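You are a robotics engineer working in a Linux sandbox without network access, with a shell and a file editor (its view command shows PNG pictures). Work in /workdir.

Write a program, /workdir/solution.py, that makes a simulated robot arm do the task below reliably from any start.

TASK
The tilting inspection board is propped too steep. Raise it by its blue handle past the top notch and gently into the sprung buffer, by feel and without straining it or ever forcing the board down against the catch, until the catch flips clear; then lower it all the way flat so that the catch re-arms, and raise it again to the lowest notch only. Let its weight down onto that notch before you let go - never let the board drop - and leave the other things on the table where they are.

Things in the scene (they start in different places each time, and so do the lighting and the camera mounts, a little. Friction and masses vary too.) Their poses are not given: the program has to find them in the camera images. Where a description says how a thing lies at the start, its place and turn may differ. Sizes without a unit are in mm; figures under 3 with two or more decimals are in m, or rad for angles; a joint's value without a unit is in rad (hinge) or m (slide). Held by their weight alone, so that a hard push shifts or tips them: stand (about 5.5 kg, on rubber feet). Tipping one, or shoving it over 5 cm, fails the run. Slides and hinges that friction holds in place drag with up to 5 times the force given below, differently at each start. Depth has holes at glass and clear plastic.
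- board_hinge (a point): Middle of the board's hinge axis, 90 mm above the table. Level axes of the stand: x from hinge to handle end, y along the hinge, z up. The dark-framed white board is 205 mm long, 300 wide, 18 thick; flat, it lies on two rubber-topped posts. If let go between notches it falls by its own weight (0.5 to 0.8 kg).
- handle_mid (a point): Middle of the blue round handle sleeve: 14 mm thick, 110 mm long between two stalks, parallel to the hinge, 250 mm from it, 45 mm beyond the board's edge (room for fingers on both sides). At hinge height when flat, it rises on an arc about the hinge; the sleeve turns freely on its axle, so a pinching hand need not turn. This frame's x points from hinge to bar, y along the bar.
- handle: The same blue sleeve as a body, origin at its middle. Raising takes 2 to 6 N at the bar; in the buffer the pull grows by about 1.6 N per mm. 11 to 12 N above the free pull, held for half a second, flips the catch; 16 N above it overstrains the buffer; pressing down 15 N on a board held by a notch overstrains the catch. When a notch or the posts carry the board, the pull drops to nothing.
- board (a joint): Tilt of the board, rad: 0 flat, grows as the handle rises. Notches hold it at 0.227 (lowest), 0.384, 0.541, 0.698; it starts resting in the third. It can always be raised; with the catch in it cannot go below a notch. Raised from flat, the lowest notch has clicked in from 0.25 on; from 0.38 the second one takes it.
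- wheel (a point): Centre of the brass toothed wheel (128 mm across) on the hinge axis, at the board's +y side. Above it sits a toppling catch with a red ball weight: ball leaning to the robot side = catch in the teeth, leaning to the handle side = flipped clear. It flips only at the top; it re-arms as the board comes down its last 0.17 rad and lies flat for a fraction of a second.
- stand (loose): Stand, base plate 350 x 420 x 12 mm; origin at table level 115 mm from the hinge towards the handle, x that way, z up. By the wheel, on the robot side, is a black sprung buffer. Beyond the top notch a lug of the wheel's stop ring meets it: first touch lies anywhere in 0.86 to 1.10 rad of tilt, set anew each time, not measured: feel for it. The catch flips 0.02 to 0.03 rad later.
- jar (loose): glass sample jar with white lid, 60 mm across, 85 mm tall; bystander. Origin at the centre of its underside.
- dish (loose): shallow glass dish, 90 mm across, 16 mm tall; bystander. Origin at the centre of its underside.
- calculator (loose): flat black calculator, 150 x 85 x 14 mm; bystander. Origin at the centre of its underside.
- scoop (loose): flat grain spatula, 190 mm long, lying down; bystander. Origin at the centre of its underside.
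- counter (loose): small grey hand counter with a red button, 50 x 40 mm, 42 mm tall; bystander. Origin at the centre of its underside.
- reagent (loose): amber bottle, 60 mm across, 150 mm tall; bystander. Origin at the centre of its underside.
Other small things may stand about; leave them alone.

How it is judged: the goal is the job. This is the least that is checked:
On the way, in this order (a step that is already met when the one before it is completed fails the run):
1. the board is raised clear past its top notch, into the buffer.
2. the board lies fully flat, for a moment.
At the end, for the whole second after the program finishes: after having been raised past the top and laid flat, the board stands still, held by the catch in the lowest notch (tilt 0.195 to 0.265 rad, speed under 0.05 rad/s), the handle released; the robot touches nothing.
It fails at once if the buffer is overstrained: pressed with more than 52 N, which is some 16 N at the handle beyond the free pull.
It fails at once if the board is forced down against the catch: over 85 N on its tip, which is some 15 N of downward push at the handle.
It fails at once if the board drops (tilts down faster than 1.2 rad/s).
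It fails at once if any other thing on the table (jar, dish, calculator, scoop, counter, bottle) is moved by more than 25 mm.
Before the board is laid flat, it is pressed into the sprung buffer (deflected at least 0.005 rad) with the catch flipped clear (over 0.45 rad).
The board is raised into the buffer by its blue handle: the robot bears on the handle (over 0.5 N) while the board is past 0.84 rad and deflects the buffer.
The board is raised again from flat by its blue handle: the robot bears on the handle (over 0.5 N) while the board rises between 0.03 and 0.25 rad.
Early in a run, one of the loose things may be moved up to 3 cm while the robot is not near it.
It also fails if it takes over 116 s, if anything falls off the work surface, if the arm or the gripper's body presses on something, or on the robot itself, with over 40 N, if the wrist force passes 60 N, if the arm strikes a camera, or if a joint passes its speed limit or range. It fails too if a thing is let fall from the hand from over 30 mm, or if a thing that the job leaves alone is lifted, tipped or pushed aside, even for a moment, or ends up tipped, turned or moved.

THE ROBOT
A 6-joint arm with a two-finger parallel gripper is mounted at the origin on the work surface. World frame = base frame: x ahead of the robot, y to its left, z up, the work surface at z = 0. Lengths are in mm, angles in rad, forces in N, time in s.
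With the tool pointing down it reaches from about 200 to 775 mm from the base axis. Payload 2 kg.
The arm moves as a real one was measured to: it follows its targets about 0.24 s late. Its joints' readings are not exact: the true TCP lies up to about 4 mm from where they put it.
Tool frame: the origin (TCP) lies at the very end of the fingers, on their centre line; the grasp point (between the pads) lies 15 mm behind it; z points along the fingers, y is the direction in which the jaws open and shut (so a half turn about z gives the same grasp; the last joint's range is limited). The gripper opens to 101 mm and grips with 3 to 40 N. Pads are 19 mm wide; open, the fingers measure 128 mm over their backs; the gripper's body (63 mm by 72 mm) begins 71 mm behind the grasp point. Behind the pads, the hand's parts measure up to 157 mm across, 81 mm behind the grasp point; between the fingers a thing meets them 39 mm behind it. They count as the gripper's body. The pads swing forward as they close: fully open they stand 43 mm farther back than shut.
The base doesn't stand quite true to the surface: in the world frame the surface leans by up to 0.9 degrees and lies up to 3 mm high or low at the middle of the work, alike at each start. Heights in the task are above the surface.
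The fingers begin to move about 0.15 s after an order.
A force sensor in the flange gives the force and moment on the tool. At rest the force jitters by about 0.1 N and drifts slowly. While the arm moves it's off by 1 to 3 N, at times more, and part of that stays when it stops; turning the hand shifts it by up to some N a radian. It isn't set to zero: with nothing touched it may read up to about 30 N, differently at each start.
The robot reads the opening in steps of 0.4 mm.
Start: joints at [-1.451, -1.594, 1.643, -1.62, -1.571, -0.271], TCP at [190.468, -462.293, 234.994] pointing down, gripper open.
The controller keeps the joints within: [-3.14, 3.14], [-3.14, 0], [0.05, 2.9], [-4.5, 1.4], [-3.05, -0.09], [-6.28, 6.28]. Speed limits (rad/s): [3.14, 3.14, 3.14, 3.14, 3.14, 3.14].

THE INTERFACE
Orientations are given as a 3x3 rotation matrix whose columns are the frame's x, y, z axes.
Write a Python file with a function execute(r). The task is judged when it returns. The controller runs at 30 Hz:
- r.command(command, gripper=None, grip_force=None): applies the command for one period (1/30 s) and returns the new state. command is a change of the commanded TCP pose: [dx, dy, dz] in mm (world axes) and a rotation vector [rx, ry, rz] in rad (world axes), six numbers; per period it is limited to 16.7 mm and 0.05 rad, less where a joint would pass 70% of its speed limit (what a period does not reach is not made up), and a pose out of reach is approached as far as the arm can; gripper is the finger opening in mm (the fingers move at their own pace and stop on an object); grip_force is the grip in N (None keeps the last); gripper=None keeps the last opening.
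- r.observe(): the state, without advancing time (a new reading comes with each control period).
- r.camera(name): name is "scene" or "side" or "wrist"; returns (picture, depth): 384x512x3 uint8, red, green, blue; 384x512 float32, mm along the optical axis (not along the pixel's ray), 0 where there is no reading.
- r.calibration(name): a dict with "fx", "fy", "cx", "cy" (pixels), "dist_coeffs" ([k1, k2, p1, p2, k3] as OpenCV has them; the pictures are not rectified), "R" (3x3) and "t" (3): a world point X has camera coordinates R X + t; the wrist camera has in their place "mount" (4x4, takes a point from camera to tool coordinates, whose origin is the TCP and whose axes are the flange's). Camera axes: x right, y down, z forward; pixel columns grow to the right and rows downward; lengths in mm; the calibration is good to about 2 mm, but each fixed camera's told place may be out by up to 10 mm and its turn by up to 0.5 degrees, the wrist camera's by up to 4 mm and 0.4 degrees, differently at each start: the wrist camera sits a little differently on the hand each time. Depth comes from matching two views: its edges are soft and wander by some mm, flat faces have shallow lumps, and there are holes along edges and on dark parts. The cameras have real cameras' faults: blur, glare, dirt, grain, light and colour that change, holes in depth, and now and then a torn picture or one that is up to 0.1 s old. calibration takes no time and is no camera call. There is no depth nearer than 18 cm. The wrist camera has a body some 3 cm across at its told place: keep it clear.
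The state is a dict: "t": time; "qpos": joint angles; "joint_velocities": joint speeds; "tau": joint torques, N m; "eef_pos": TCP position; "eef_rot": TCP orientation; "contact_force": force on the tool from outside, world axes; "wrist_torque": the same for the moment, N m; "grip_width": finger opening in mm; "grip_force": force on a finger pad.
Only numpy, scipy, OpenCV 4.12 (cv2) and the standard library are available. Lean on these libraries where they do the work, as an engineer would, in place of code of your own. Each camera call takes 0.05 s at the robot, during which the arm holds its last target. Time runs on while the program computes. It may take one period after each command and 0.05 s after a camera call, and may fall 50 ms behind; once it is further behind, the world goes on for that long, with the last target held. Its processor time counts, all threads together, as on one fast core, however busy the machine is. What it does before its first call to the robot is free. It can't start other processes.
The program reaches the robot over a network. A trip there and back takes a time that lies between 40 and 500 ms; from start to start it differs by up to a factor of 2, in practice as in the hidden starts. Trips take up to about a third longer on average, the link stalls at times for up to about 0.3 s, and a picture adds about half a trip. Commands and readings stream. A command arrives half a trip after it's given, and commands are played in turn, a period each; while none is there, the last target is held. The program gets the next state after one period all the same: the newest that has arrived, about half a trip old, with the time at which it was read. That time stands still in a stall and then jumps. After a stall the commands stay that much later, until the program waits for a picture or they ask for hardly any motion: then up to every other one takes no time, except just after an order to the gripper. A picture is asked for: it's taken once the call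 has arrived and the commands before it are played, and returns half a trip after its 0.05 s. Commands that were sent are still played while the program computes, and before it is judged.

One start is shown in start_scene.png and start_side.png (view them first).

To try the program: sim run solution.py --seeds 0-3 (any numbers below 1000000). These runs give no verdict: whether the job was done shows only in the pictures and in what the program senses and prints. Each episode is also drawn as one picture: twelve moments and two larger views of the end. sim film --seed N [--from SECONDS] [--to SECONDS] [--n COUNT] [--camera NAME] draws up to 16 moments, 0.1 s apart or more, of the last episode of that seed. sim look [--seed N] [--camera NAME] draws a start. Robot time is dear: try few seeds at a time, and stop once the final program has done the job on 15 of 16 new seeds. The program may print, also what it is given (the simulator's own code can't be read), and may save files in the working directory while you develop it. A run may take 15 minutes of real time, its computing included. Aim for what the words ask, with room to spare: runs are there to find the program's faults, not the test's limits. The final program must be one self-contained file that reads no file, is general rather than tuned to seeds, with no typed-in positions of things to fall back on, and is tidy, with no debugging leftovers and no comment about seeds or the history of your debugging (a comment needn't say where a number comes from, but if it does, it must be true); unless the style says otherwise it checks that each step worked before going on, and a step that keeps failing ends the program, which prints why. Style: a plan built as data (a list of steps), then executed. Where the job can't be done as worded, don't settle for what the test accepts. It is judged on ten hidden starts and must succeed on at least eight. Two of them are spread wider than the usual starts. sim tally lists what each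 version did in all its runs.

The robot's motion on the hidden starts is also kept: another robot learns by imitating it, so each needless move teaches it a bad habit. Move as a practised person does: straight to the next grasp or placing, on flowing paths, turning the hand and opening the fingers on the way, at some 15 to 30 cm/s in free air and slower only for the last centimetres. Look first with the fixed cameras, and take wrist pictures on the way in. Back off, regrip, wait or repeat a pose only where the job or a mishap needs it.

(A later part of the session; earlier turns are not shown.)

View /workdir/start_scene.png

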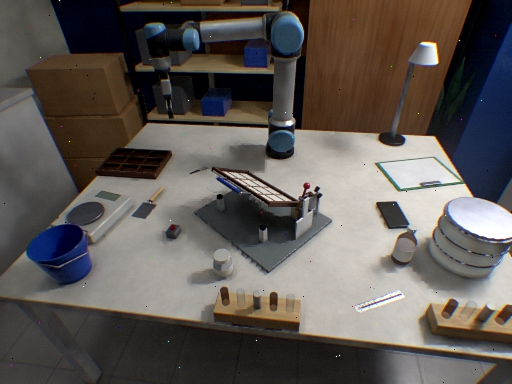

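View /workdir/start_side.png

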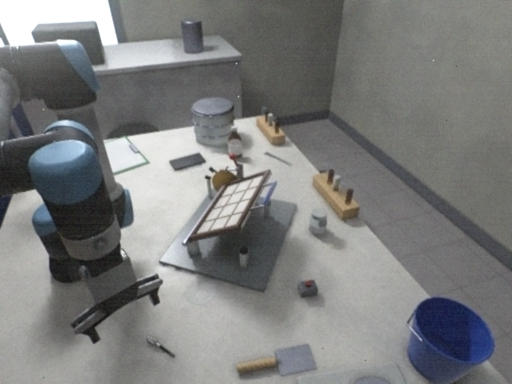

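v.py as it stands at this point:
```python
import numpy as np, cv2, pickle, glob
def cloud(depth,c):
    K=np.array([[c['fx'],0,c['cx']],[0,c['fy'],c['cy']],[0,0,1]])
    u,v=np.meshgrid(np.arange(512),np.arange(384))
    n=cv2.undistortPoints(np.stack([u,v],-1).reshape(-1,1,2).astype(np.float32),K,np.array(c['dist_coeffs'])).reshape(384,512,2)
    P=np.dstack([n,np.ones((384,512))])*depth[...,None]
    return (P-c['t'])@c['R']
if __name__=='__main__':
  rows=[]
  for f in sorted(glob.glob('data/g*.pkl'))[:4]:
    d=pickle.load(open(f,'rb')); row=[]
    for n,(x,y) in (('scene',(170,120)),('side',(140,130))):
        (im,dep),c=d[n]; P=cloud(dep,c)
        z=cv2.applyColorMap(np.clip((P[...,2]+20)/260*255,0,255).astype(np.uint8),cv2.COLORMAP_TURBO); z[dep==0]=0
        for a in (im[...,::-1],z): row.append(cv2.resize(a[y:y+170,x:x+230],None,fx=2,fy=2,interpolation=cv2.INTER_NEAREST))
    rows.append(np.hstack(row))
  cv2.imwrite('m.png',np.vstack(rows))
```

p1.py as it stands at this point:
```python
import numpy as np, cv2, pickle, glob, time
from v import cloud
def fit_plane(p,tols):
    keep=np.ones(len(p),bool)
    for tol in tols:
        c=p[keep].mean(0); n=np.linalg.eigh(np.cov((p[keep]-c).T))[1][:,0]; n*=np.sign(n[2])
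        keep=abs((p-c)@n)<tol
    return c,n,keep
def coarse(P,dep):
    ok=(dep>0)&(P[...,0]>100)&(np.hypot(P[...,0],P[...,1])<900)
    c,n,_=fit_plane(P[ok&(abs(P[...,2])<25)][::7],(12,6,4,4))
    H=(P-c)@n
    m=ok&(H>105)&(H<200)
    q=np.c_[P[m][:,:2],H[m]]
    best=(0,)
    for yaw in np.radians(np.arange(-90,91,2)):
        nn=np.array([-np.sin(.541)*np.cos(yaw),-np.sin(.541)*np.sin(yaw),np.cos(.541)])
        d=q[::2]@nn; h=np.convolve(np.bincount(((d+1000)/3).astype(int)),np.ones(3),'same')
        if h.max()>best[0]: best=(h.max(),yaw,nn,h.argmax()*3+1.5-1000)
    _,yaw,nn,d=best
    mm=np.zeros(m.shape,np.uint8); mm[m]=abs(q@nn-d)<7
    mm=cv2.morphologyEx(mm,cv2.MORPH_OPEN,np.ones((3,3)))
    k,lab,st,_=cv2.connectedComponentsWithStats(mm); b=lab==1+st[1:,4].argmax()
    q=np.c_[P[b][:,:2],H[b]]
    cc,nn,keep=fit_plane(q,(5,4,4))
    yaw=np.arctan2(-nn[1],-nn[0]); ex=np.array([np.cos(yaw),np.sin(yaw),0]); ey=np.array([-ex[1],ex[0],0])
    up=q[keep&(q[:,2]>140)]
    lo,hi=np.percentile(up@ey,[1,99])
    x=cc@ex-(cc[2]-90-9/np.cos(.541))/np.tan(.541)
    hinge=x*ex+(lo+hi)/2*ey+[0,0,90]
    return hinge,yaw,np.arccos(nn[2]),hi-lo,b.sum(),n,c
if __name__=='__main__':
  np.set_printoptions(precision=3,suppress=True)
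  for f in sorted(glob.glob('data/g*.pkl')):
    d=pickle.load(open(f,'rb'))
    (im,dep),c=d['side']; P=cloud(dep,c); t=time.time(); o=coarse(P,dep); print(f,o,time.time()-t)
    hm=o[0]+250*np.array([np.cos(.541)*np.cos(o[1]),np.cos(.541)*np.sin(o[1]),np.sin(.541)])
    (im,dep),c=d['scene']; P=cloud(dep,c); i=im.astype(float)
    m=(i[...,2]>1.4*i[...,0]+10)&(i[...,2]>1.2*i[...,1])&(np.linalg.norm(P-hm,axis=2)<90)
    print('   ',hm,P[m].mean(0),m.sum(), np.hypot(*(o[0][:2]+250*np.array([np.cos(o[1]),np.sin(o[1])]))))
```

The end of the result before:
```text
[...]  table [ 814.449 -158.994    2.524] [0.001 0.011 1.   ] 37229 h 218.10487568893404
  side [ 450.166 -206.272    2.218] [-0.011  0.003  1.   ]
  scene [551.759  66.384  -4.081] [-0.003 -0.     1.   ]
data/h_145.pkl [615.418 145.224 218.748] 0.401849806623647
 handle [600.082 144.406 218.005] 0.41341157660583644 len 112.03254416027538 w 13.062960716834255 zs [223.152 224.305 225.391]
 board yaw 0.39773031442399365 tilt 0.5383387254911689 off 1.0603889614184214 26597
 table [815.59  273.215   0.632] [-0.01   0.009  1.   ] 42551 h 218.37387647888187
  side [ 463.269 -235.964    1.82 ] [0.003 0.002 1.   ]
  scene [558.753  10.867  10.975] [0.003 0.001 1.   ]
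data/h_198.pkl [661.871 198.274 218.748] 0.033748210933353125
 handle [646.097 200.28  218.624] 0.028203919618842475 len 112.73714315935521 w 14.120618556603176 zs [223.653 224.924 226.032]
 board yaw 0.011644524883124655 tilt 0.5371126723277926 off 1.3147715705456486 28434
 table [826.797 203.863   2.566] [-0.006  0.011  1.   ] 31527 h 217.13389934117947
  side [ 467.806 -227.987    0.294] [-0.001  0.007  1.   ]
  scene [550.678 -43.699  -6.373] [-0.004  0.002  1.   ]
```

```bash
cd /workdir; cat > exp.py <<'E'
import numpy as np, cv2, pickle, time
from scipy.spatial.transform import Rotation as Rot
E
sed -n '2,7p' v.py >> exp.py; sed -n '3,33p' p1.py | sed '/^if __name/,$d' | sed 's#-9/np.cos(.541)##' >> exp.py; cat >> exp.py <<'E'
def fine(im,dep,c,s):
        T=np.eye(4);T[:3,:3]=s['eef_rot'];T[:3,3]=s['eef_pos'];C=T@c['mount'];W=np.linalg.inv(C); c=dict(c,R=W[:3,:3],t=W[:3,3])
        P=cloud(dep,c); o=C[:3,3]; ray=cloud(np.ones_like(dep),c)-o
        i=cv2.medianBlur(im,3).astype(float)
        m=((i[...,2]-i[...,0])>.3*i[...,2])&(i[...,2]>1.2*i[...,1])&(i[...,2]>35)
        k,lab,st,_=cv2.connectedComponentsWithStats(m.astype(np.uint8)); b=lab==1+st[1:,4].argmax()
        e=cv2.erode(b.astype(np.uint8),np.ones((7,7)))>0
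        zs=P[e&(dep>0)][:,2]; z=np.median(zs)-6.3
        q=o+ray[b]*((z-o[2])/ray[b][:,2:])
        vx,vy,x0,y0=cv2.fitLine(q[:,:2].astype(np.float32),cv2.DIST_L2,0,.01,.01).ravel()
        ey=np.array([vx,vy,0])*np.sign(vy); ex=np.array([ey[1],-ey[0],0]); yaw=np.arctan2(ex[1],ex[0])
        lo,hi=np.percentile(q@ey,[.5,99.5]); mid=np.array([x0,y0,z]); mid+=ey*(lo+55-mid@ey)
        return mid,yaw
def execute(r):
  d={'log':[],'pics':[]}
  try: run(r,d)
  finally: pickle.dump(d,open('/workdir/data/e_%d.pkl'%d['hm'][1],'wb'))
def run(r,d):
    s=r.observe()
    d['side']=(r.camera('side'),r.calibration('side')); d['scene']=(r.camera('scene'),r.calibration('scene'))
    (im,dep),c=d['side']; hinge,yaw,*_=coarse(cloud(dep,c),dep)
    def fr(yaw):
        ex=np.array([np.cos(yaw),np.sin(yaw),0]); ez=np.array([0,0,1.]); ey=np.cross(ez,ex)
        z=np.sin(.2)*ex-np.cos(.2)*ez; return ex,ey,ez,z,np.c_[-ey,np.cross(z,-ey),z]
    ex,ey,ez,z,R1=fr(yaw)
    hm=hinge+250*(np.cos(.541)*ex+np.sin(.541)*ez); d['hm']=hm
    S={'p':s['eef_pos'].copy(),'R':s['eef_rot'],'s':s,'ph':'go'}
    def cmd(p,w=np.zeros(3),**k):
        S['s']=r.command(np.r_[p-S['p'],w],**k); S['p']=p; d['log'].append((S['ph'],p,S['s'])); return S['s']
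    def move(p1,R1,N,lift,**k):
        p0=S['p']; pc=(p0+p1)/2; pc[2]+=lift; w=Rot.from_matrix(R1@S['R'].T).as_rotvec(); up=0
        for i in range(1,N+1):
            u=i/N; u=u*u*(3-2*u); cmd((1-u)**2*p0+2*u*(1-u)*pc+u*u*p1,w*(u-up),**k); up=u
        S['R']=R1
    def wait(n,**k): return np.mean([cmd(S['p'],**k)['contact_force'] for i in range(n)][-6:],0)
    move(hm-65*z,R1,110,50,gripper=40); wait(9)
    pic=r.camera('wrist'); hm,yaw=fine(*pic,r.calibration('wrist'),r.observe()); print(hm,yaw)
    ex,ey,ez,z,R1=fr(yaw)
    move(hm+15*z,R1,35,0); S['ph']='zero'; F0=wait(22); S['ph']='close'
    wait(35,gripper=0,grip_force=15)
    hinge=hm-250*(np.cos(.541)*ex+np.sin(.541)*ez); d.update(hinge=hinge,ex=ex,ey=ey,z=z,F0=F0)
    A={'th':.541,'dr':0,'dy':0}
    def meas():
        q=S['s']['eef_pos']-15*z-hinge; th=np.arctan2(q@ez,q@ex); F=S['s']['contact_force']-F0
        rad=np.cos(th)*ex+np.sin(th)*ez; tan=np.cross(rad,ey); return th,-F@tan,F@rad,F@ey
    def step(dth):
        th,pull,fr_,fy=meas(); A['th']+=dth
        A['dr']+=np.clip(.1*fr_,-2,2)/30; A['dy']+=np.clip(.1*fy,-2,2)/30
        cmd(hinge+15*z+(250+A['dr'])*(np.cos(A['th'])*ex+np.sin(A['th'])*ez)+A['dy']*ey)
        if np.linalg.norm(S['s']['contact_force']-F0)>35: raise RuntimeError('force')
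        return meas()
    def go(th,v):
        while abs(th-A['th'])>1e-6: step(np.clip(th-A['th'],-v/7500,v/7500))
    S['ph']='up'; go(.6,15); go(.8,40); S['ph']='base'; B=[]
    while A['th']<.86: B.append(step(10/7500))
    base=np.median([b[1] for b in B[-15:]]); print('base',base); S['ph']='feel'; n=0; H=[base]*3
    while n<30 and A['th']<1.16:
        th,pull,*_=meas(); H.append(pull); e=np.mean(H[-3:])-base
        tgt=th+(12.8-e)/1.6/250*.8
        step(np.clip((tgt-A['th'])*.3,-10/7500,10/7500)); n+=e>12
    print('top',meas()); d['pics']=[(r.camera(n),r.calibration(n),r.observe()) for n in ('side','scene','wrist')]
    S['ph']='down'; go(.72,40)
    while A['th']>.66:
        th,pull,*_=step(-4/7500)
        if pull<-4: print('blocked',th); return
    go(.05,50); S['ph']='land'
    while step(-5/7500)[1]>-3 and A['th']>-.04: pass
    print('flat',meas()); S['ph']='rest'
    for i in range(25): step(0)
    S['ph']='up2'; go(.31,40); go(.26,30); S['ph']='notch'
    while step(-3/7500)[1]>-1.5 and A['th']>.2: pass
    print('notch',meas()); S['ph']='rest2'
    for i in range(20): step(0)
    S['ph']='open'; wait(25,gripper=40); move(S['p']-70*z,R1,30,0); wait(10)
E
cat > plot.py <<'E'
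import numpy as np, cv2, pickle, sys
def plot(series,t,marks,out,W=1800,Hh=230):
    ims=[]
    for name,ys in series:
        im=np.full((Hh,W,3),255,np.uint8); lo=min(y.min() for y in ys); hi=max(y.max() for y in ys)+1e-6
        X=lambda x:(50+(x-t[0])/(t[-1]-t[0])*(W-60)); Y=lambda y:(Hh-15-(y-lo)/(hi-lo)*(Hh-30))
        st=10**np.floor(np.log10((hi-lo)/3)); st*= 1 if (hi-lo)/st<10 else 2 if (hi-lo)/st<20 else 5
        for g in np.arange(np.ceil(lo/st)*st,hi,st):
            cv2.line(im,(50,int(Y(g))),(W,int(Y(g))),(220,)*3); cv2.putText(im,'%.4g'%round(g,6),(2,int(Y(g))+4),0,.4,(0,0,0))
        for g in range(int(t[0])+1,int(t[-1])+1): cv2.line(im,(int(X(g)),0),(int(X(g)),Hh),(235,)*3); cv2.putText(im,str(g),(int(X(g)),Hh-2),0,.35,(0,0,0))
        for tt,m in marks: cv2.line(im,(int(X(tt)),0),(int(X(tt)),Hh),(0,180,180)); cv2.putText(im,m,(int(X(tt)),25),0,.4,(0,100,100))
        for y,c in zip(ys,[(200,0,0),(0,0,220),(0,150,0)]): cv2.polylines(im,[np.c_[X(t),Y(y)].astype(np.int32)],False,c,1,cv2.LINE_AA)
        cv2.putText(im,name,(60,12),0,.5,(0,0,0)); ims.append(im)
    cv2.imwrite(out,np.vstack(ims))
def load(f,t0=0,t1=1e9):
    d=pickle.load(open(f,'rb')); L=[l for l in d['log'] if l[0] not in('go','approach') and t0<l[2]['t']<t1]
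    t=np.array([l[2]['t'] for l in L]); ex,ey=d['ex'],d['ey']; ez=np.cross(ex,ey)
    def pol(p): q=(p-15*d['z']-d['hinge'])@np.c_[ex,ey,ez]; return np.arctan2(q[:,2],q[:,0]),np.hypot(q[:,0],q[:,2])-250,q[:,1]
    thc,rc,yc=pol(np.array([l[1] for l in L])); th,rm,ym=pol(np.array([l[2]['eef_pos'] for l in L]))
    F=(np.array([l[2]['contact_force'] for l in L])-d['F0'])@np.c_[ex,ey,ez]
    pull=F[:,0]*np.sin(th)-F[:,2]*np.cos(th); fr=F[:,0]*np.cos(th)+F[:,2]*np.sin(th)
    marks=[(t[i],L[i][0]) for i in range(len(L)) if i==0 or L[i][0]!=L[i-1][0]]
    return locals()
if __name__=='__main__':
    globals().update(load(sys.argv[1],*map(float,sys.argv[2:])))
    plot([('theta cmd/meas',[thc,th]),('pull',[pull]),('Fr,Fy',[fr,F[:,1]]),('r cmd, r meas, y meas',[np.clip(a,-6,6) for a in (rc,rm,ym)]),('width, gripF',[np.clip(np.array([l[2][k] for l in L]),0,30) for k in('grip_width','grip_force')])],t,marks,'m.png')
E
sim run exp.py --seeds 0; ls data; python3 plot.py data/e_*.pkl
```

View /workdir/m.png

```text
seed 0: ran (48.33 s)
  peaks (forces smoothed over 0.04 s; joint_speed as a share of its limit): {'wrist_N': 33.66, 'joint_speed': 0.22}
  printed:
    [600.51644939 145.42664486 217.9971457 ] 0.4134175527349108
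    base 5.358561938858868
    top (np.float64(0.9705649831771898), np.float64(15.71766916658956), np.float64(-0.0904167866211599), np.float64(0.12700165408103714))
    flat (np.float64(0.008681037470572266), np.float64(-3.6074304021827337), np.float64(-3.370360429486372), np.float64(-1.8513673821184207))
    notch (np.float64(0.22696608885405678), np.float64(-1.5510350532619872), np.float64(-1.5355078158268038), np.float64(0.6008663804025821))
seed 0 drawn, picture: /workdir/pics/film_10_0.png
1 run
e_138.pkl
g00_301.pkl
g00_819.pkl
g02_935.pkl
g03_676.pkl
g04_387.pkl
g05_888.pkl
h_-91.pkl
h_145.pkl
h_198.pkl
```

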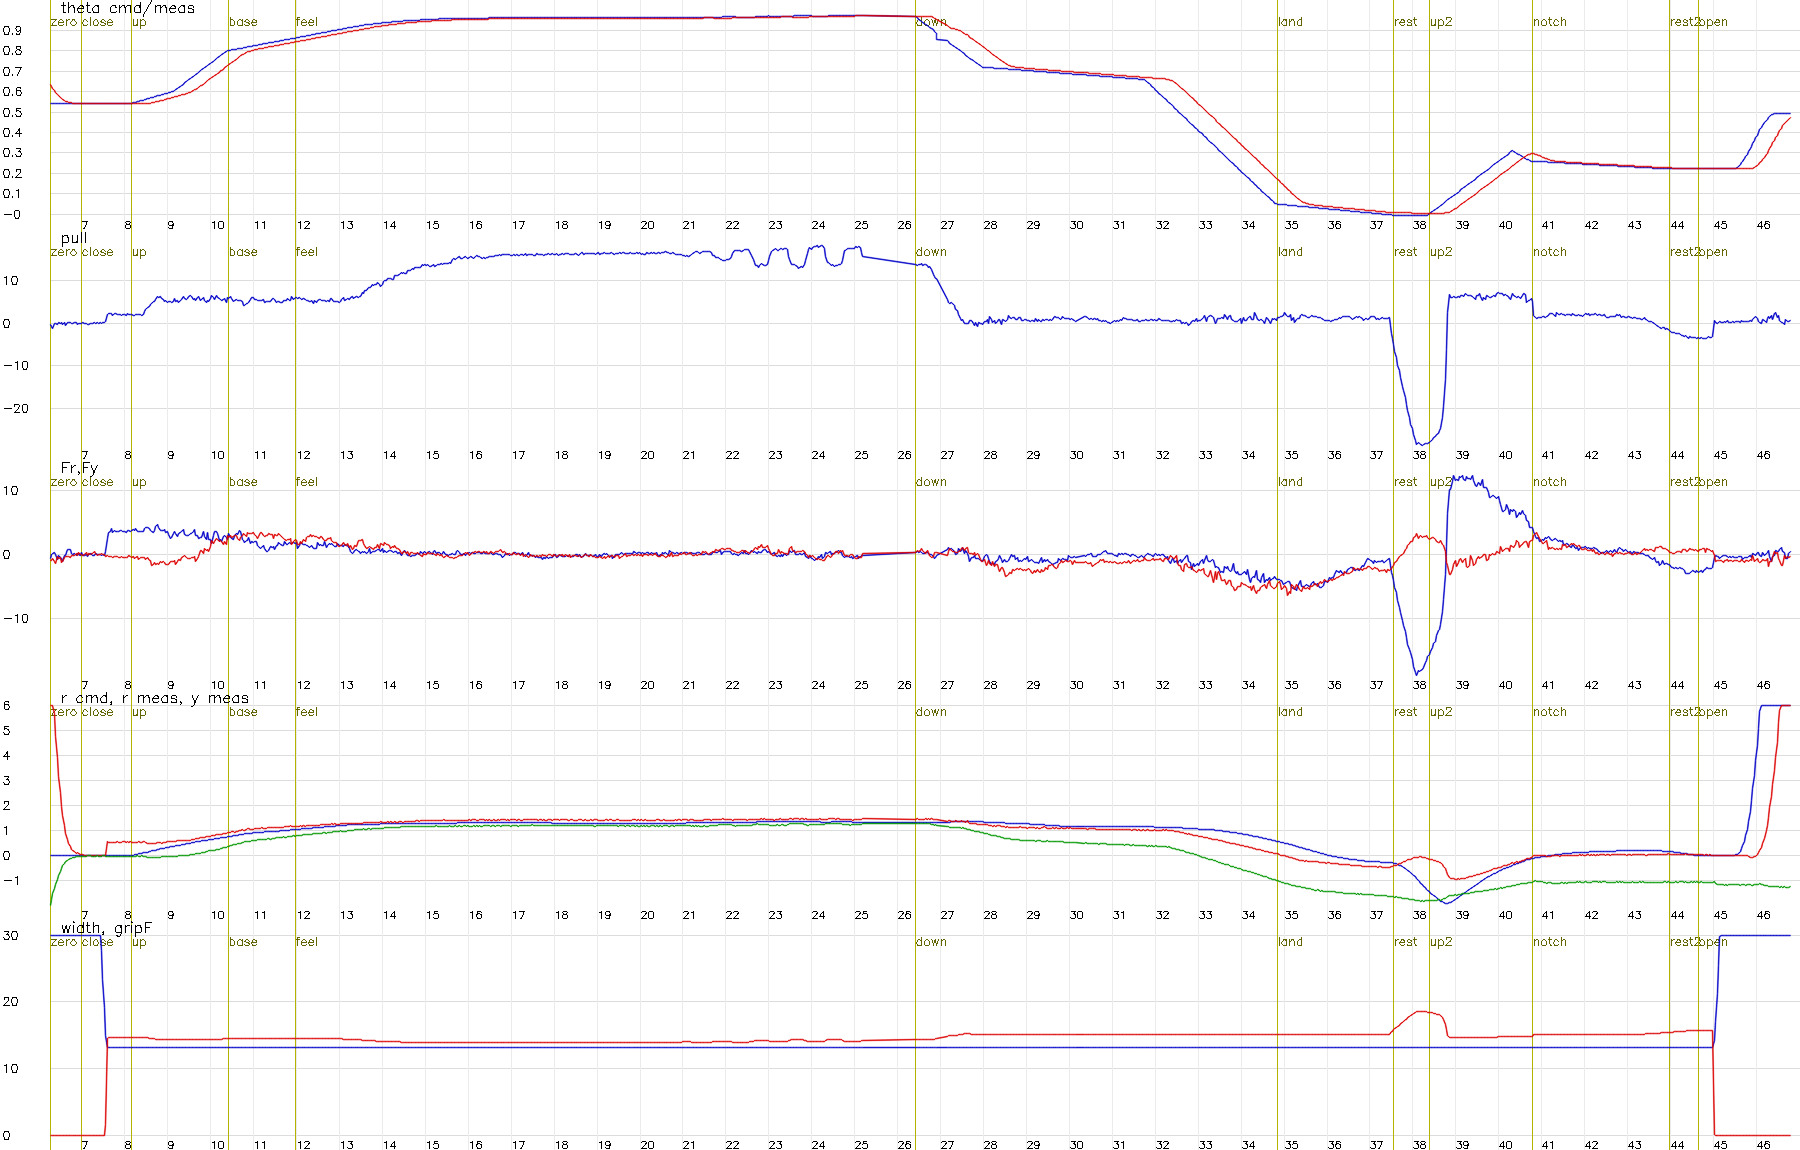

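```bash
cd /workdir; cat > a.py <<'E'
from plot import *
globals().update(load('data/e_138.pkl'))
for a,b,st in((12.6,22,5),(37,38.9,2),(42.5,45.2,3)):
    for i in np.where((t>a)&(t<b))[0][::st]: print('%.2f cmd %.2f meas %.2f pull %.2f fr %.2f'%(t[i],thc[i]*250,th[i]*250,pull[i],fr[i]))
    print()
rows=[]
for k,n,(x,y) in ((0,'side',(150,100)),(1,'scene',(230,110))):
    rows.append(np.hstack([cv2.resize(im[y:y+130,x:x+150,::-1],None,fx=4,fy=4,interpolation=cv2.INTER_CUBIC) for im in (d[n][0][0],d['pics'][k][0][0])]))
w=cv2.resize(d['pics'][2][0][0][...,::-1],(600,450)); 
cv2.imwrite('m.png',np.hstack([np.vstack(rows),np.vstack([w,np.zeros((590,600,3),np.uint8)])]))
E
python3 a.py
```

View /workdir/m.png

View /workdir/pics/film_10_0.png

```text
12.62 cmd 222.33 meas 217.38 pull 5.42 fr 1.40
12.79 cmd 224.00 meas 219.05 pull 5.85 fr 1.56
12.96 cmd 225.67 meas 220.71 pull 5.07 fr 1.69
13.12 cmd 227.33 meas 222.37 pull 5.30 fr 1.53
13.30 cmd 229.00 meas 224.09 pull 6.42 fr 0.18
13.46 cmd 230.60 meas 225.63 pull 6.38 fr 0.39
13.62 cmd 231.87 meas 227.26 pull 7.82 fr 0.12
13.79 cmd 232.84 meas 228.85 pull 8.89 fr 0.43
13.96 cmd 233.92 meas 230.31 pull 8.58 fr 0.50
14.12 cmd 234.99 meas 231.47 pull 10.48 fr 0.46
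14.29 cmd 235.74 meas 232.50 pull 11.20 fr 0.49
14.46 cmd 236.41 meas 233.57 pull 11.77 fr 0.23
14.62 cmd 237.07 meas 234.44 pull 12.35 fr -0.20
14.79 cmd 237.51 meas 235.19 pull 13.08 fr -0.04
14.96 cmd 237.94 meas 235.85 pull 13.58 fr 0.33
15.12 cmd 238.35 meas 236.41 pull 13.39 fr 0.26
15.29 cmd 238.86 meas 236.87 pull 13.88 fr 0.34
15.47 cmd 239.15 meas 237.32 pull 14.18 fr -0.05
15.63 cmd 239.47 meas 237.76 pull 14.97 fr 0.16
15.79 cmd 239.49 meas 238.14 pull 15.72 fr 0.27
15.96 cmd 239.63 meas 238.46 pull 15.46 fr 0.15
16.13 cmd 239.86 meas 238.65 pull 15.40 fr 0.13
16.29 cmd 239.90 meas 238.75 pull 15.47 fr 0.14
16.46 cmd 240.15 meas 238.92 pull 15.59 fr 0.22
16.62 cmd 240.22 meas 239.08 pull 15.90 fr 0.14
16.79 cmd 240.23 meas 239.21 pull 16.16 fr -0.47
16.96 cmd 240.27 meas 239.35 pull 16.14 fr -0.12
17.12 cmd 240.40 meas 239.41 pull 16.14 fr 0.15
17.29 cmd 240.45 meas 239.45 pull 16.02 fr -0.02
17.46 cmd 240.48 meas 239.53 pull 16.18 fr -0.12
17.62 cmd 240.57 meas 239.61 pull 16.25 fr -0.51
17.79 cmd 240.60 meas 239.65 pull 16.22 fr -0.65
17.96 cmd 240.60 meas 239.71 pull 16.42 fr -0.55
18.13 cmd 240.64 meas 239.76 pull 16.22 fr -0.04
18.29 cmd 240.69 meas 239.79 pull 16.50 fr -0.24
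18.46 cmd 240.71 meas 239.81 pull 16.32 fr -0.27
18.63 cmd 240.78 meas 239.88 pull 16.64 fr -0.42
18.79 cmd 240.74 meas 239.87 pull 16.47 fr -0.14
18.96 cmd 240.75 meas 239.93 pull 16.32 fr -0.01
19.12 cmd 240.80 meas 239.94 pull 16.43 fr 0.01
19.29 cmd 240.76 meas 239.93 pull 16.39 fr -0.36
19.46 cmd 240.79 meas 239.96 pull 16.37 fr 0.06
19.62 cmd 240.78 meas 239.96 pull 16.74 fr 0.02
19.79 cmd 240.77 meas 239.96 pull 16.41 fr 0.12
19.96 cmd 240.79 meas 239.98 pull 16.50 fr 0.27
20.12 cmd 240.82 meas 239.97 pull 16.19 fr 0.10
20.29 cmd 240.81 meas 239.97 pull 16.57 fr 0.08
20.47 cmd 240.77 meas 239.98 pull 16.53 fr 0.01
20.63 cmd 240.75 meas 240.00 pull 16.77 fr 0.04
20.79 cmd 240.76 meas 239.98 pull 16.42 fr 0.07
20.96 cmd 240.91 meas 239.98 pull 16.17 fr 0.36
21.12 cmd 241.04 meas 239.97 pull 15.75 fr 0.08
21.29 cmd 240.99 meas 240.01 pull 16.99 fr 0.16
21.46 cmd 240.83 meas 240.10 pull 17.01 fr 0.03
21.62 cmd 240.80 meas 240.20 pull 16.82 fr 0.03
21.80 cmd 241.05 meas 240.14 pull 15.51 fr 0.38
21.97 cmd 241.49 meas 240.10 pull 14.82 fr 0.54

37.02 cmd 1.50 meas 4.47 pull 1.52 fr -0.91
37.08 cmd 1.17 meas 4.14 pull 1.54 fr -1.44
37.15 cmd 0.83 meas 3.82 pull 0.98 fr -1.27
37.22 cmd 0.50 meas 3.51 pull 0.99 fr -1.06
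37.28 cmd 0.17 meas 3.17 pull 1.42 fr -1.02
37.35 cmd -0.17 meas 2.82 pull 1.21 fr -1.20
37.42 cmd -0.50 meas 2.52 pull 1.11 fr -0.76
37.49 cmd -0.83 meas 2.22 pull -2.32 fr -2.83
37.55 cmd -1.00 meas 2.13 pull -5.00 fr -4.09
37.62 cmd -1.00 meas 2.00 pull -7.94 fr -6.04
37.68 cmd -1.00 meas 1.89 pull -11.20 fr -8.32
37.76 cmd -1.00 meas 1.79 pull -14.89 fr -10.37
37.83 cmd -1.00 meas 1.68 pull -17.39 fr -12.02
37.88 cmd -1.00 meas 1.60 pull -20.47 fr -14.18
37.95 cmd -1.00 meas 1.48 pull -23.72 fr -15.38
38.02 cmd -1.00 meas 1.37 pull -26.26 fr -17.58
38.08 cmd -1.00 meas 1.29 pull -28.58 fr -18.93
38.15 cmd -1.00 meas 1.20 pull -28.40 fr -18.39
38.22 cmd -1.00 meas 1.15 pull -28.66 fr -18.06
38.28 cmd -1.00 meas 1.17 pull -28.21 fr -17.02
38.35 cmd -1.00 meas 1.16 pull -28.29 fr -16.09
38.42 cmd 1.67 meas 1.15 pull -27.80 fr -15.20
38.48 cmd 4.33 meas 1.18 pull -26.84 fr -13.91
38.56 cmd 7.00 meas 1.21 pull -26.19 fr -12.67
38.62 cmd 9.67 meas 1.21 pull -25.24 fr -11.74
38.69 cmd 12.33 meas 1.28 pull -22.20 fr -9.00
38.75 cmd 15.00 meas 1.57 pull -13.19 fr -3.12
38.82 cmd 17.67 meas 2.11 pull 2.52 fr 6.46
38.88 cmd 20.33 meas 3.15 pull 6.06 fr 10.17

42.52 cmd 59.70 meas 60.93 pull 1.46 fr 0.66
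42.62 cmd 59.40 meas 60.62 pull 1.60 fr 0.49
42.73 cmd 59.10 meas 60.29 pull 1.60 fr 0.53
42.82 cmd 58.80 meas 60.00 pull 2.06 fr 1.06
42.92 cmd 58.50 meas 59.71 pull 1.56 fr 0.44
43.02 cmd 58.20 meas 59.41 pull 1.55 fr 0.27
43.12 cmd 57.90 meas 59.11 pull 1.14 fr 0.14
43.22 cmd 57.60 meas 58.82 pull 1.12 fr 0.23
43.32 cmd 57.30 meas 58.50 pull 0.91 fr 0.13
43.42 cmd 57.00 meas 58.19 pull 0.91 fr -0.21
43.52 cmd 56.70 meas 57.96 pull 0.50 fr -0.43
43.62 cmd 56.40 meas 57.65 pull -0.14 fr -0.53
43.73 cmd 56.10 meas 57.37 pull -0.64 fr -1.14
43.82 cmd 55.80 meas 57.11 pull -0.99 fr -1.00
43.92 cmd 55.50 meas 56.84 pull -1.17 fr -1.48
44.02 cmd 55.40 meas 56.56 pull -2.17 fr -2.02
44.12 cmd 55.40 meas 56.29 pull -2.38 fr -2.03
44.22 cmd 55.40 meas 56.03 pull -2.39 fr -2.09
44.32 cmd 55.40 meas 55.80 pull -3.06 fr -2.59
44.42 cmd 55.40 meas 55.64 pull -3.47 fr -3.01
44.52 cmd 55.40 meas 55.57 pull -3.36 fr -2.48
44.62 cmd 55.40 meas 55.55 pull -3.53 fr -2.52
44.72 cmd 55.40 meas 55.56 pull -3.35 fr -2.46
44.82 cmd 55.40 meas 55.55 pull -3.68 fr -2.29
44.92 cmd 55.40 meas 55.55 pull -3.25 fr -2.19
45.02 cmd 55.40 meas 55.55 pull 0.56 fr -0.49
45.12 cmd 55.40 meas 55.42 pull 0.24 fr -0.25
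```

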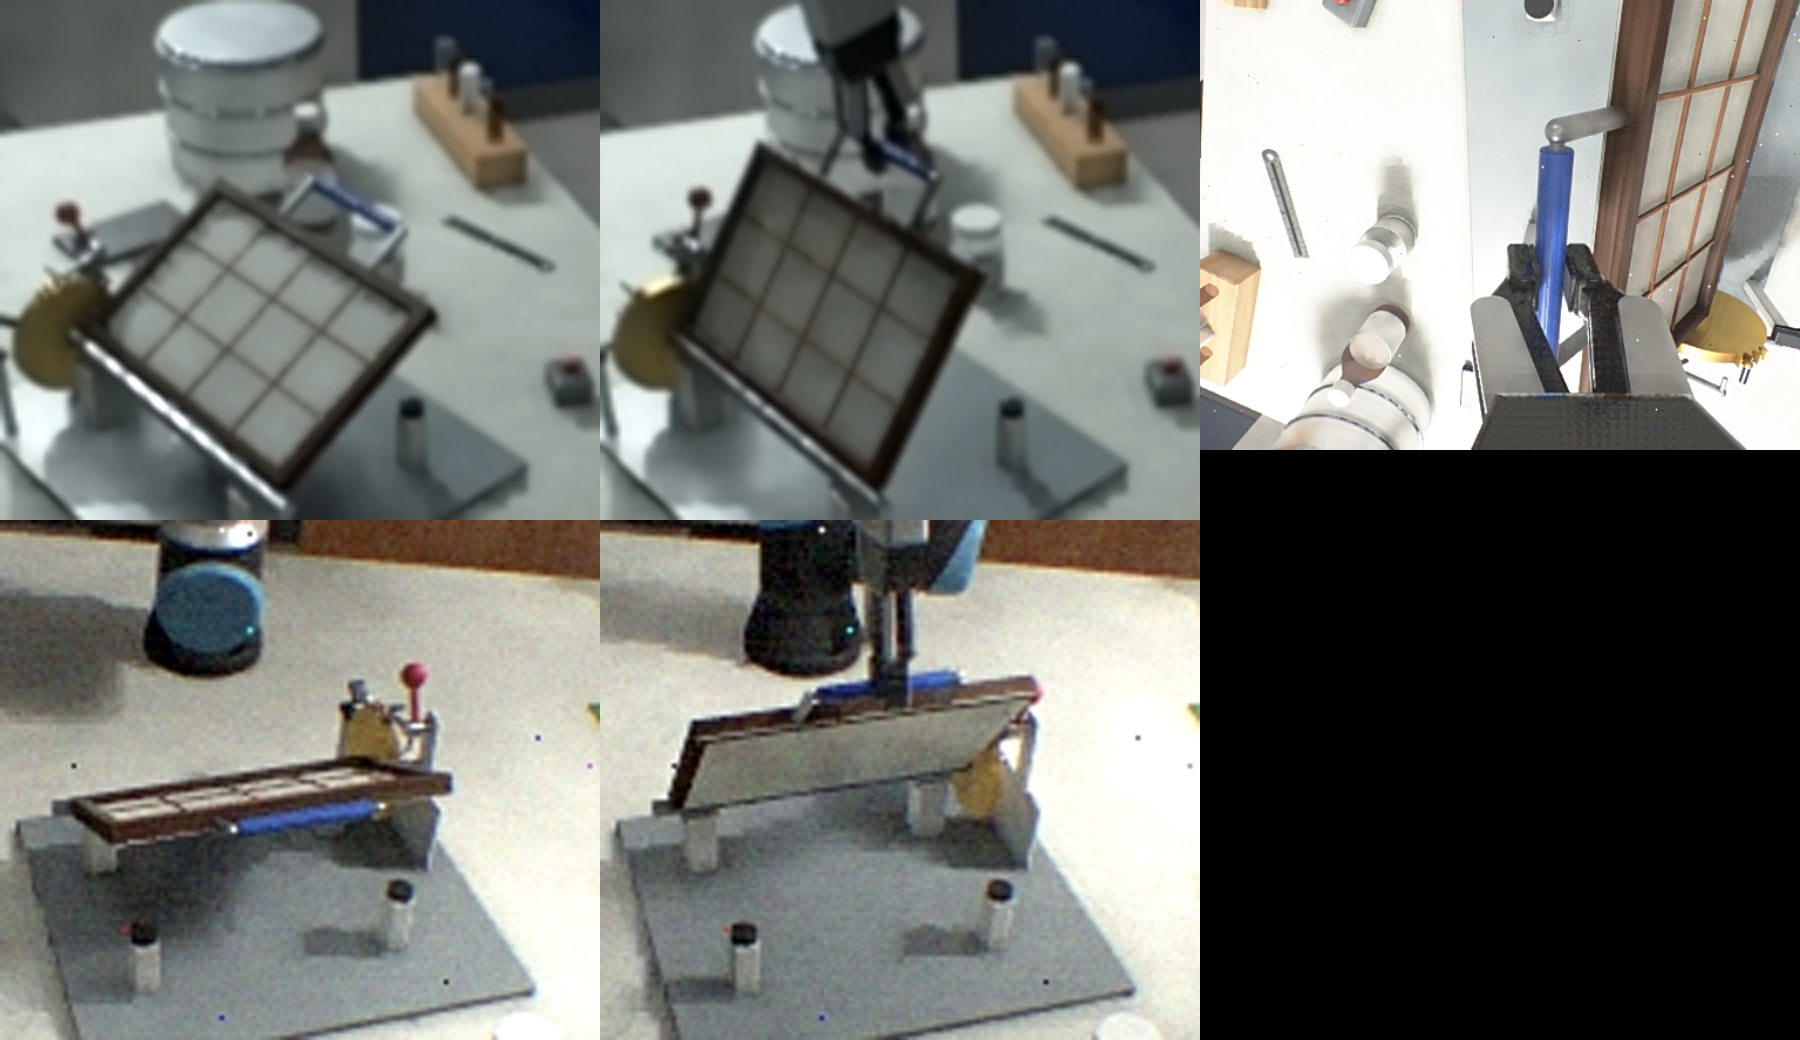

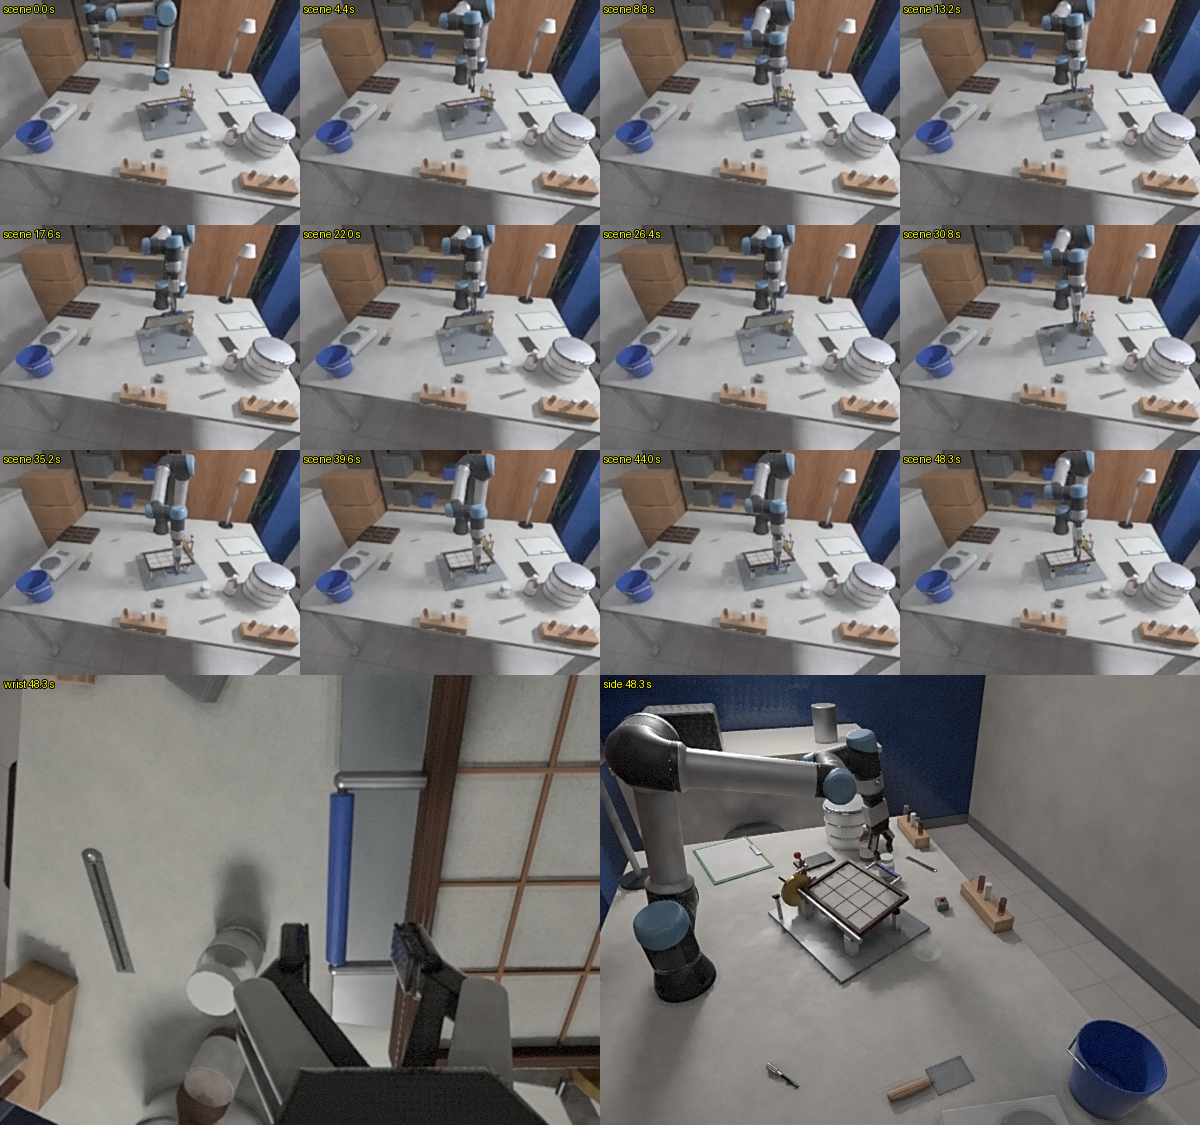

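```bash
cd /workdir; sim film --seed 0 --from 14.5 --to 26 --n 16 --camera side; cat > a.py <<'E'
from plot import *
from v import cloud
np.set_printoptions(precision=1,suppress=True)
globals().update(load('data/e_138.pkl'))
B=np.c_[ex,ey,ez]
def rayy(c,u,v):
    o=-c['t']@c['R']; r=cloud(np.ones((384,512)),c)[int(v),int(u)]-o; return (o-d['hinge'])@B,r@B/np.linalg.norm(r)
a=rayy(d['side'][1],150+67/4,100+213/4); b=rayy(d['scene'][1],230+413/4,110+(676-520)/4); c=rayy(d['side'][1],150+100/4,100+198/4)
s=np.linalg.lstsq(np.c_[a[1],-b[1]],b[0]-a[0],rcond=None)[0]; p=a[0]+s[0]*a[1]; print(p,b[0]+s[1]*b[1], c[0]+c[1]*(p[1]-c[0][1])/c[1][1])
for i in np.where((t>26)&(t<28))[0][::3]: print('%.2f cmd %.2f meas %.2f pull %.2f fr %.2f'%(t[i],thc[i]*250,th[i]*250,pull[i],fr[i]))
for i in np.where((t>7.8)&(t<44))[0][::25]: print('%.2f th %.2f r %.2f fr %.1f  y %.2f fy %.1f'%(t[i],th[i],rm[i],fr[i],ym[i],F[i,1]))
E
python3 a.py; ls -t pics | head -1
```

```text
picture: /workdir/pics/part_0_0.png
[ 21.3 178.  115.9] [ 19.1 184.1 123.8] [ 59.4 178.  118. ]
26.42 cmd 241.52 meas 242.14 pull 13.91 fr 0.31
26.52 cmd 237.52 meas 242.14 pull 13.76 fr 0.42
26.62 cmd 233.52 meas 242.14 pull 13.92 fr 0.17
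26.73 cmd 229.52 meas 241.99 pull 13.25 fr 0.11
26.82 cmd 225.52 meas 240.68 pull 11.63 fr -0.30
26.92 cmd 221.52 meas 238.39 pull 10.62 fr -0.12
26.92 cmd 217.52 meas 238.39 pull 10.62 fr -0.12
26.92 cmd 213.52 meas 238.39 pull 10.62 fr -0.12
27.22 cmd 209.52 meas 228.60 pull 4.60 fr 0.79
27.32 cmd 205.52 meas 226.83 pull 4.18 fr 0.42
27.42 cmd 201.52 meas 225.22 pull 2.14 fr 0.86
27.52 cmd 197.52 meas 222.64 pull 0.84 fr 1.17
27.62 cmd 193.52 meas 219.36 pull 0.06 fr 0.22
27.72 cmd 189.52 meas 215.64 pull 0.60 fr -0.40
27.82 cmd 185.52 meas 211.47 pull 0.10 fr -0.60
27.93 cmd 181.52 meas 207.52 pull 0.02 fr -0.88
7.83 th 0.54 r 0.55 fr 3.6  y -0.02 fy -0.4
8.67 th 0.55 r 0.50 fr 3.4  y -0.07 fy -1.5
9.49 th 0.59 r 0.63 fr 3.0  y 0.03 fy -0.6
10.33 th 0.72 r 0.88 fr 2.9  y 0.33 fy 2.0
11.16 th 0.81 r 1.10 fr 1.0  y 0.64 fy 3.5
11.99 th 0.84 r 1.16 fr 1.8  y 0.80 fy 2.2
12.82 th 0.88 r 1.27 fr 1.7  y 0.94 fy 2.2
13.67 th 0.91 r 1.32 fr 0.4  y 1.07 fy 1.1
14.49 th 0.94 r 1.34 fr 0.4  y 1.15 fy 0.4
15.32 th 0.95 r 1.40 fr 0.2  y 1.18 fy -0.1
16.16 th 0.95 r 1.44 fr 0.1  y 1.18 fy 0.5
16.99 th 0.96 r 1.43 fr 0.1  y 1.18 fy -0.1
17.82 th 0.96 r 1.43 fr -0.4  y 1.21 fy -0.4
18.66 th 0.96 r 1.41 fr -0.4  y 1.19 fy -0.3
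19.50 th 0.96 r 1.45 fr -0.1  y 1.17 fy -0.2
20.32 th 0.96 r 1.42 fr 0.2  y 1.20 fy -0.1
21.17 th 0.96 r 1.44 fr 0.2  y 1.19 fy 0.3
21.99 th 0.96 r 1.46 fr 0.5  y 1.25 fy 0.7
22.82 th 0.96 r 1.47 fr 0.4  y 1.26 fy 1.5
23.66 th 0.96 r 1.47 fr -0.0  y 1.27 fy 0.5
24.49 th 0.97 r 1.48 fr 0.2  y 1.28 fy -0.0
26.52 th 0.97 r 1.45 fr 0.4  y 1.27 fy 0.6
27.36 th 0.91 r 1.40 fr -0.1  y 1.12 fy 0.3
28.18 th 0.79 r 1.20 fr -1.5  y 0.82 fy -1.7
29.02 th 0.71 r 1.10 fr -0.3  y 0.61 fy -2.4
29.85 th 0.70 r 1.08 fr -0.6  y 0.55 fy -1.3
30.68 th 0.69 r 1.05 fr 0.0  y 0.47 fy -1.2
31.52 th 0.67 r 1.04 fr -0.2  y 0.43 fy -1.0
32.35 th 0.66 r 1.00 fr -1.4  y 0.35 fy -0.2
33.18 th 0.50 r 0.72 fr -0.2  y -0.11 fy -3.4
34.02 th 0.34 r 0.41 fr -3.2  y -0.54 fy -4.5
34.85 th 0.17 r 0.08 fr -3.9  y -0.99 fy -4.6
35.69 th 0.05 r -0.22 fr -4.2  y -1.35 fy -4.8
36.52 th 0.03 r -0.36 fr -2.2  y -1.49 fy -3.0
37.35 th 0.01 r -0.47 fr -1.2  y -1.60 fy -2.3
38.18 th 0.00 r -0.04 fr -18.3  y -1.80 fy 2.9
39.02 th 0.03 r -0.93 fr 11.7  y -1.56 fy -1.8
39.85 th 0.16 r -0.55 fr 9.2  y -1.33 fy 0.2
40.68 th 0.29 r -0.10 fr 5.1  y -1.07 fy 1.1
41.52 th 0.26 r 0.01 fr 1.6  y -1.09 fy 1.4
42.35 th 0.25 r 0.04 fr 0.4  y -1.03 fy 0.0
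43.18 th 0.24 r 0.04 fr 0.2  y -1.06 fy 0.3
part_0_0.png
```

View /workdir/pics/part_0_0.png

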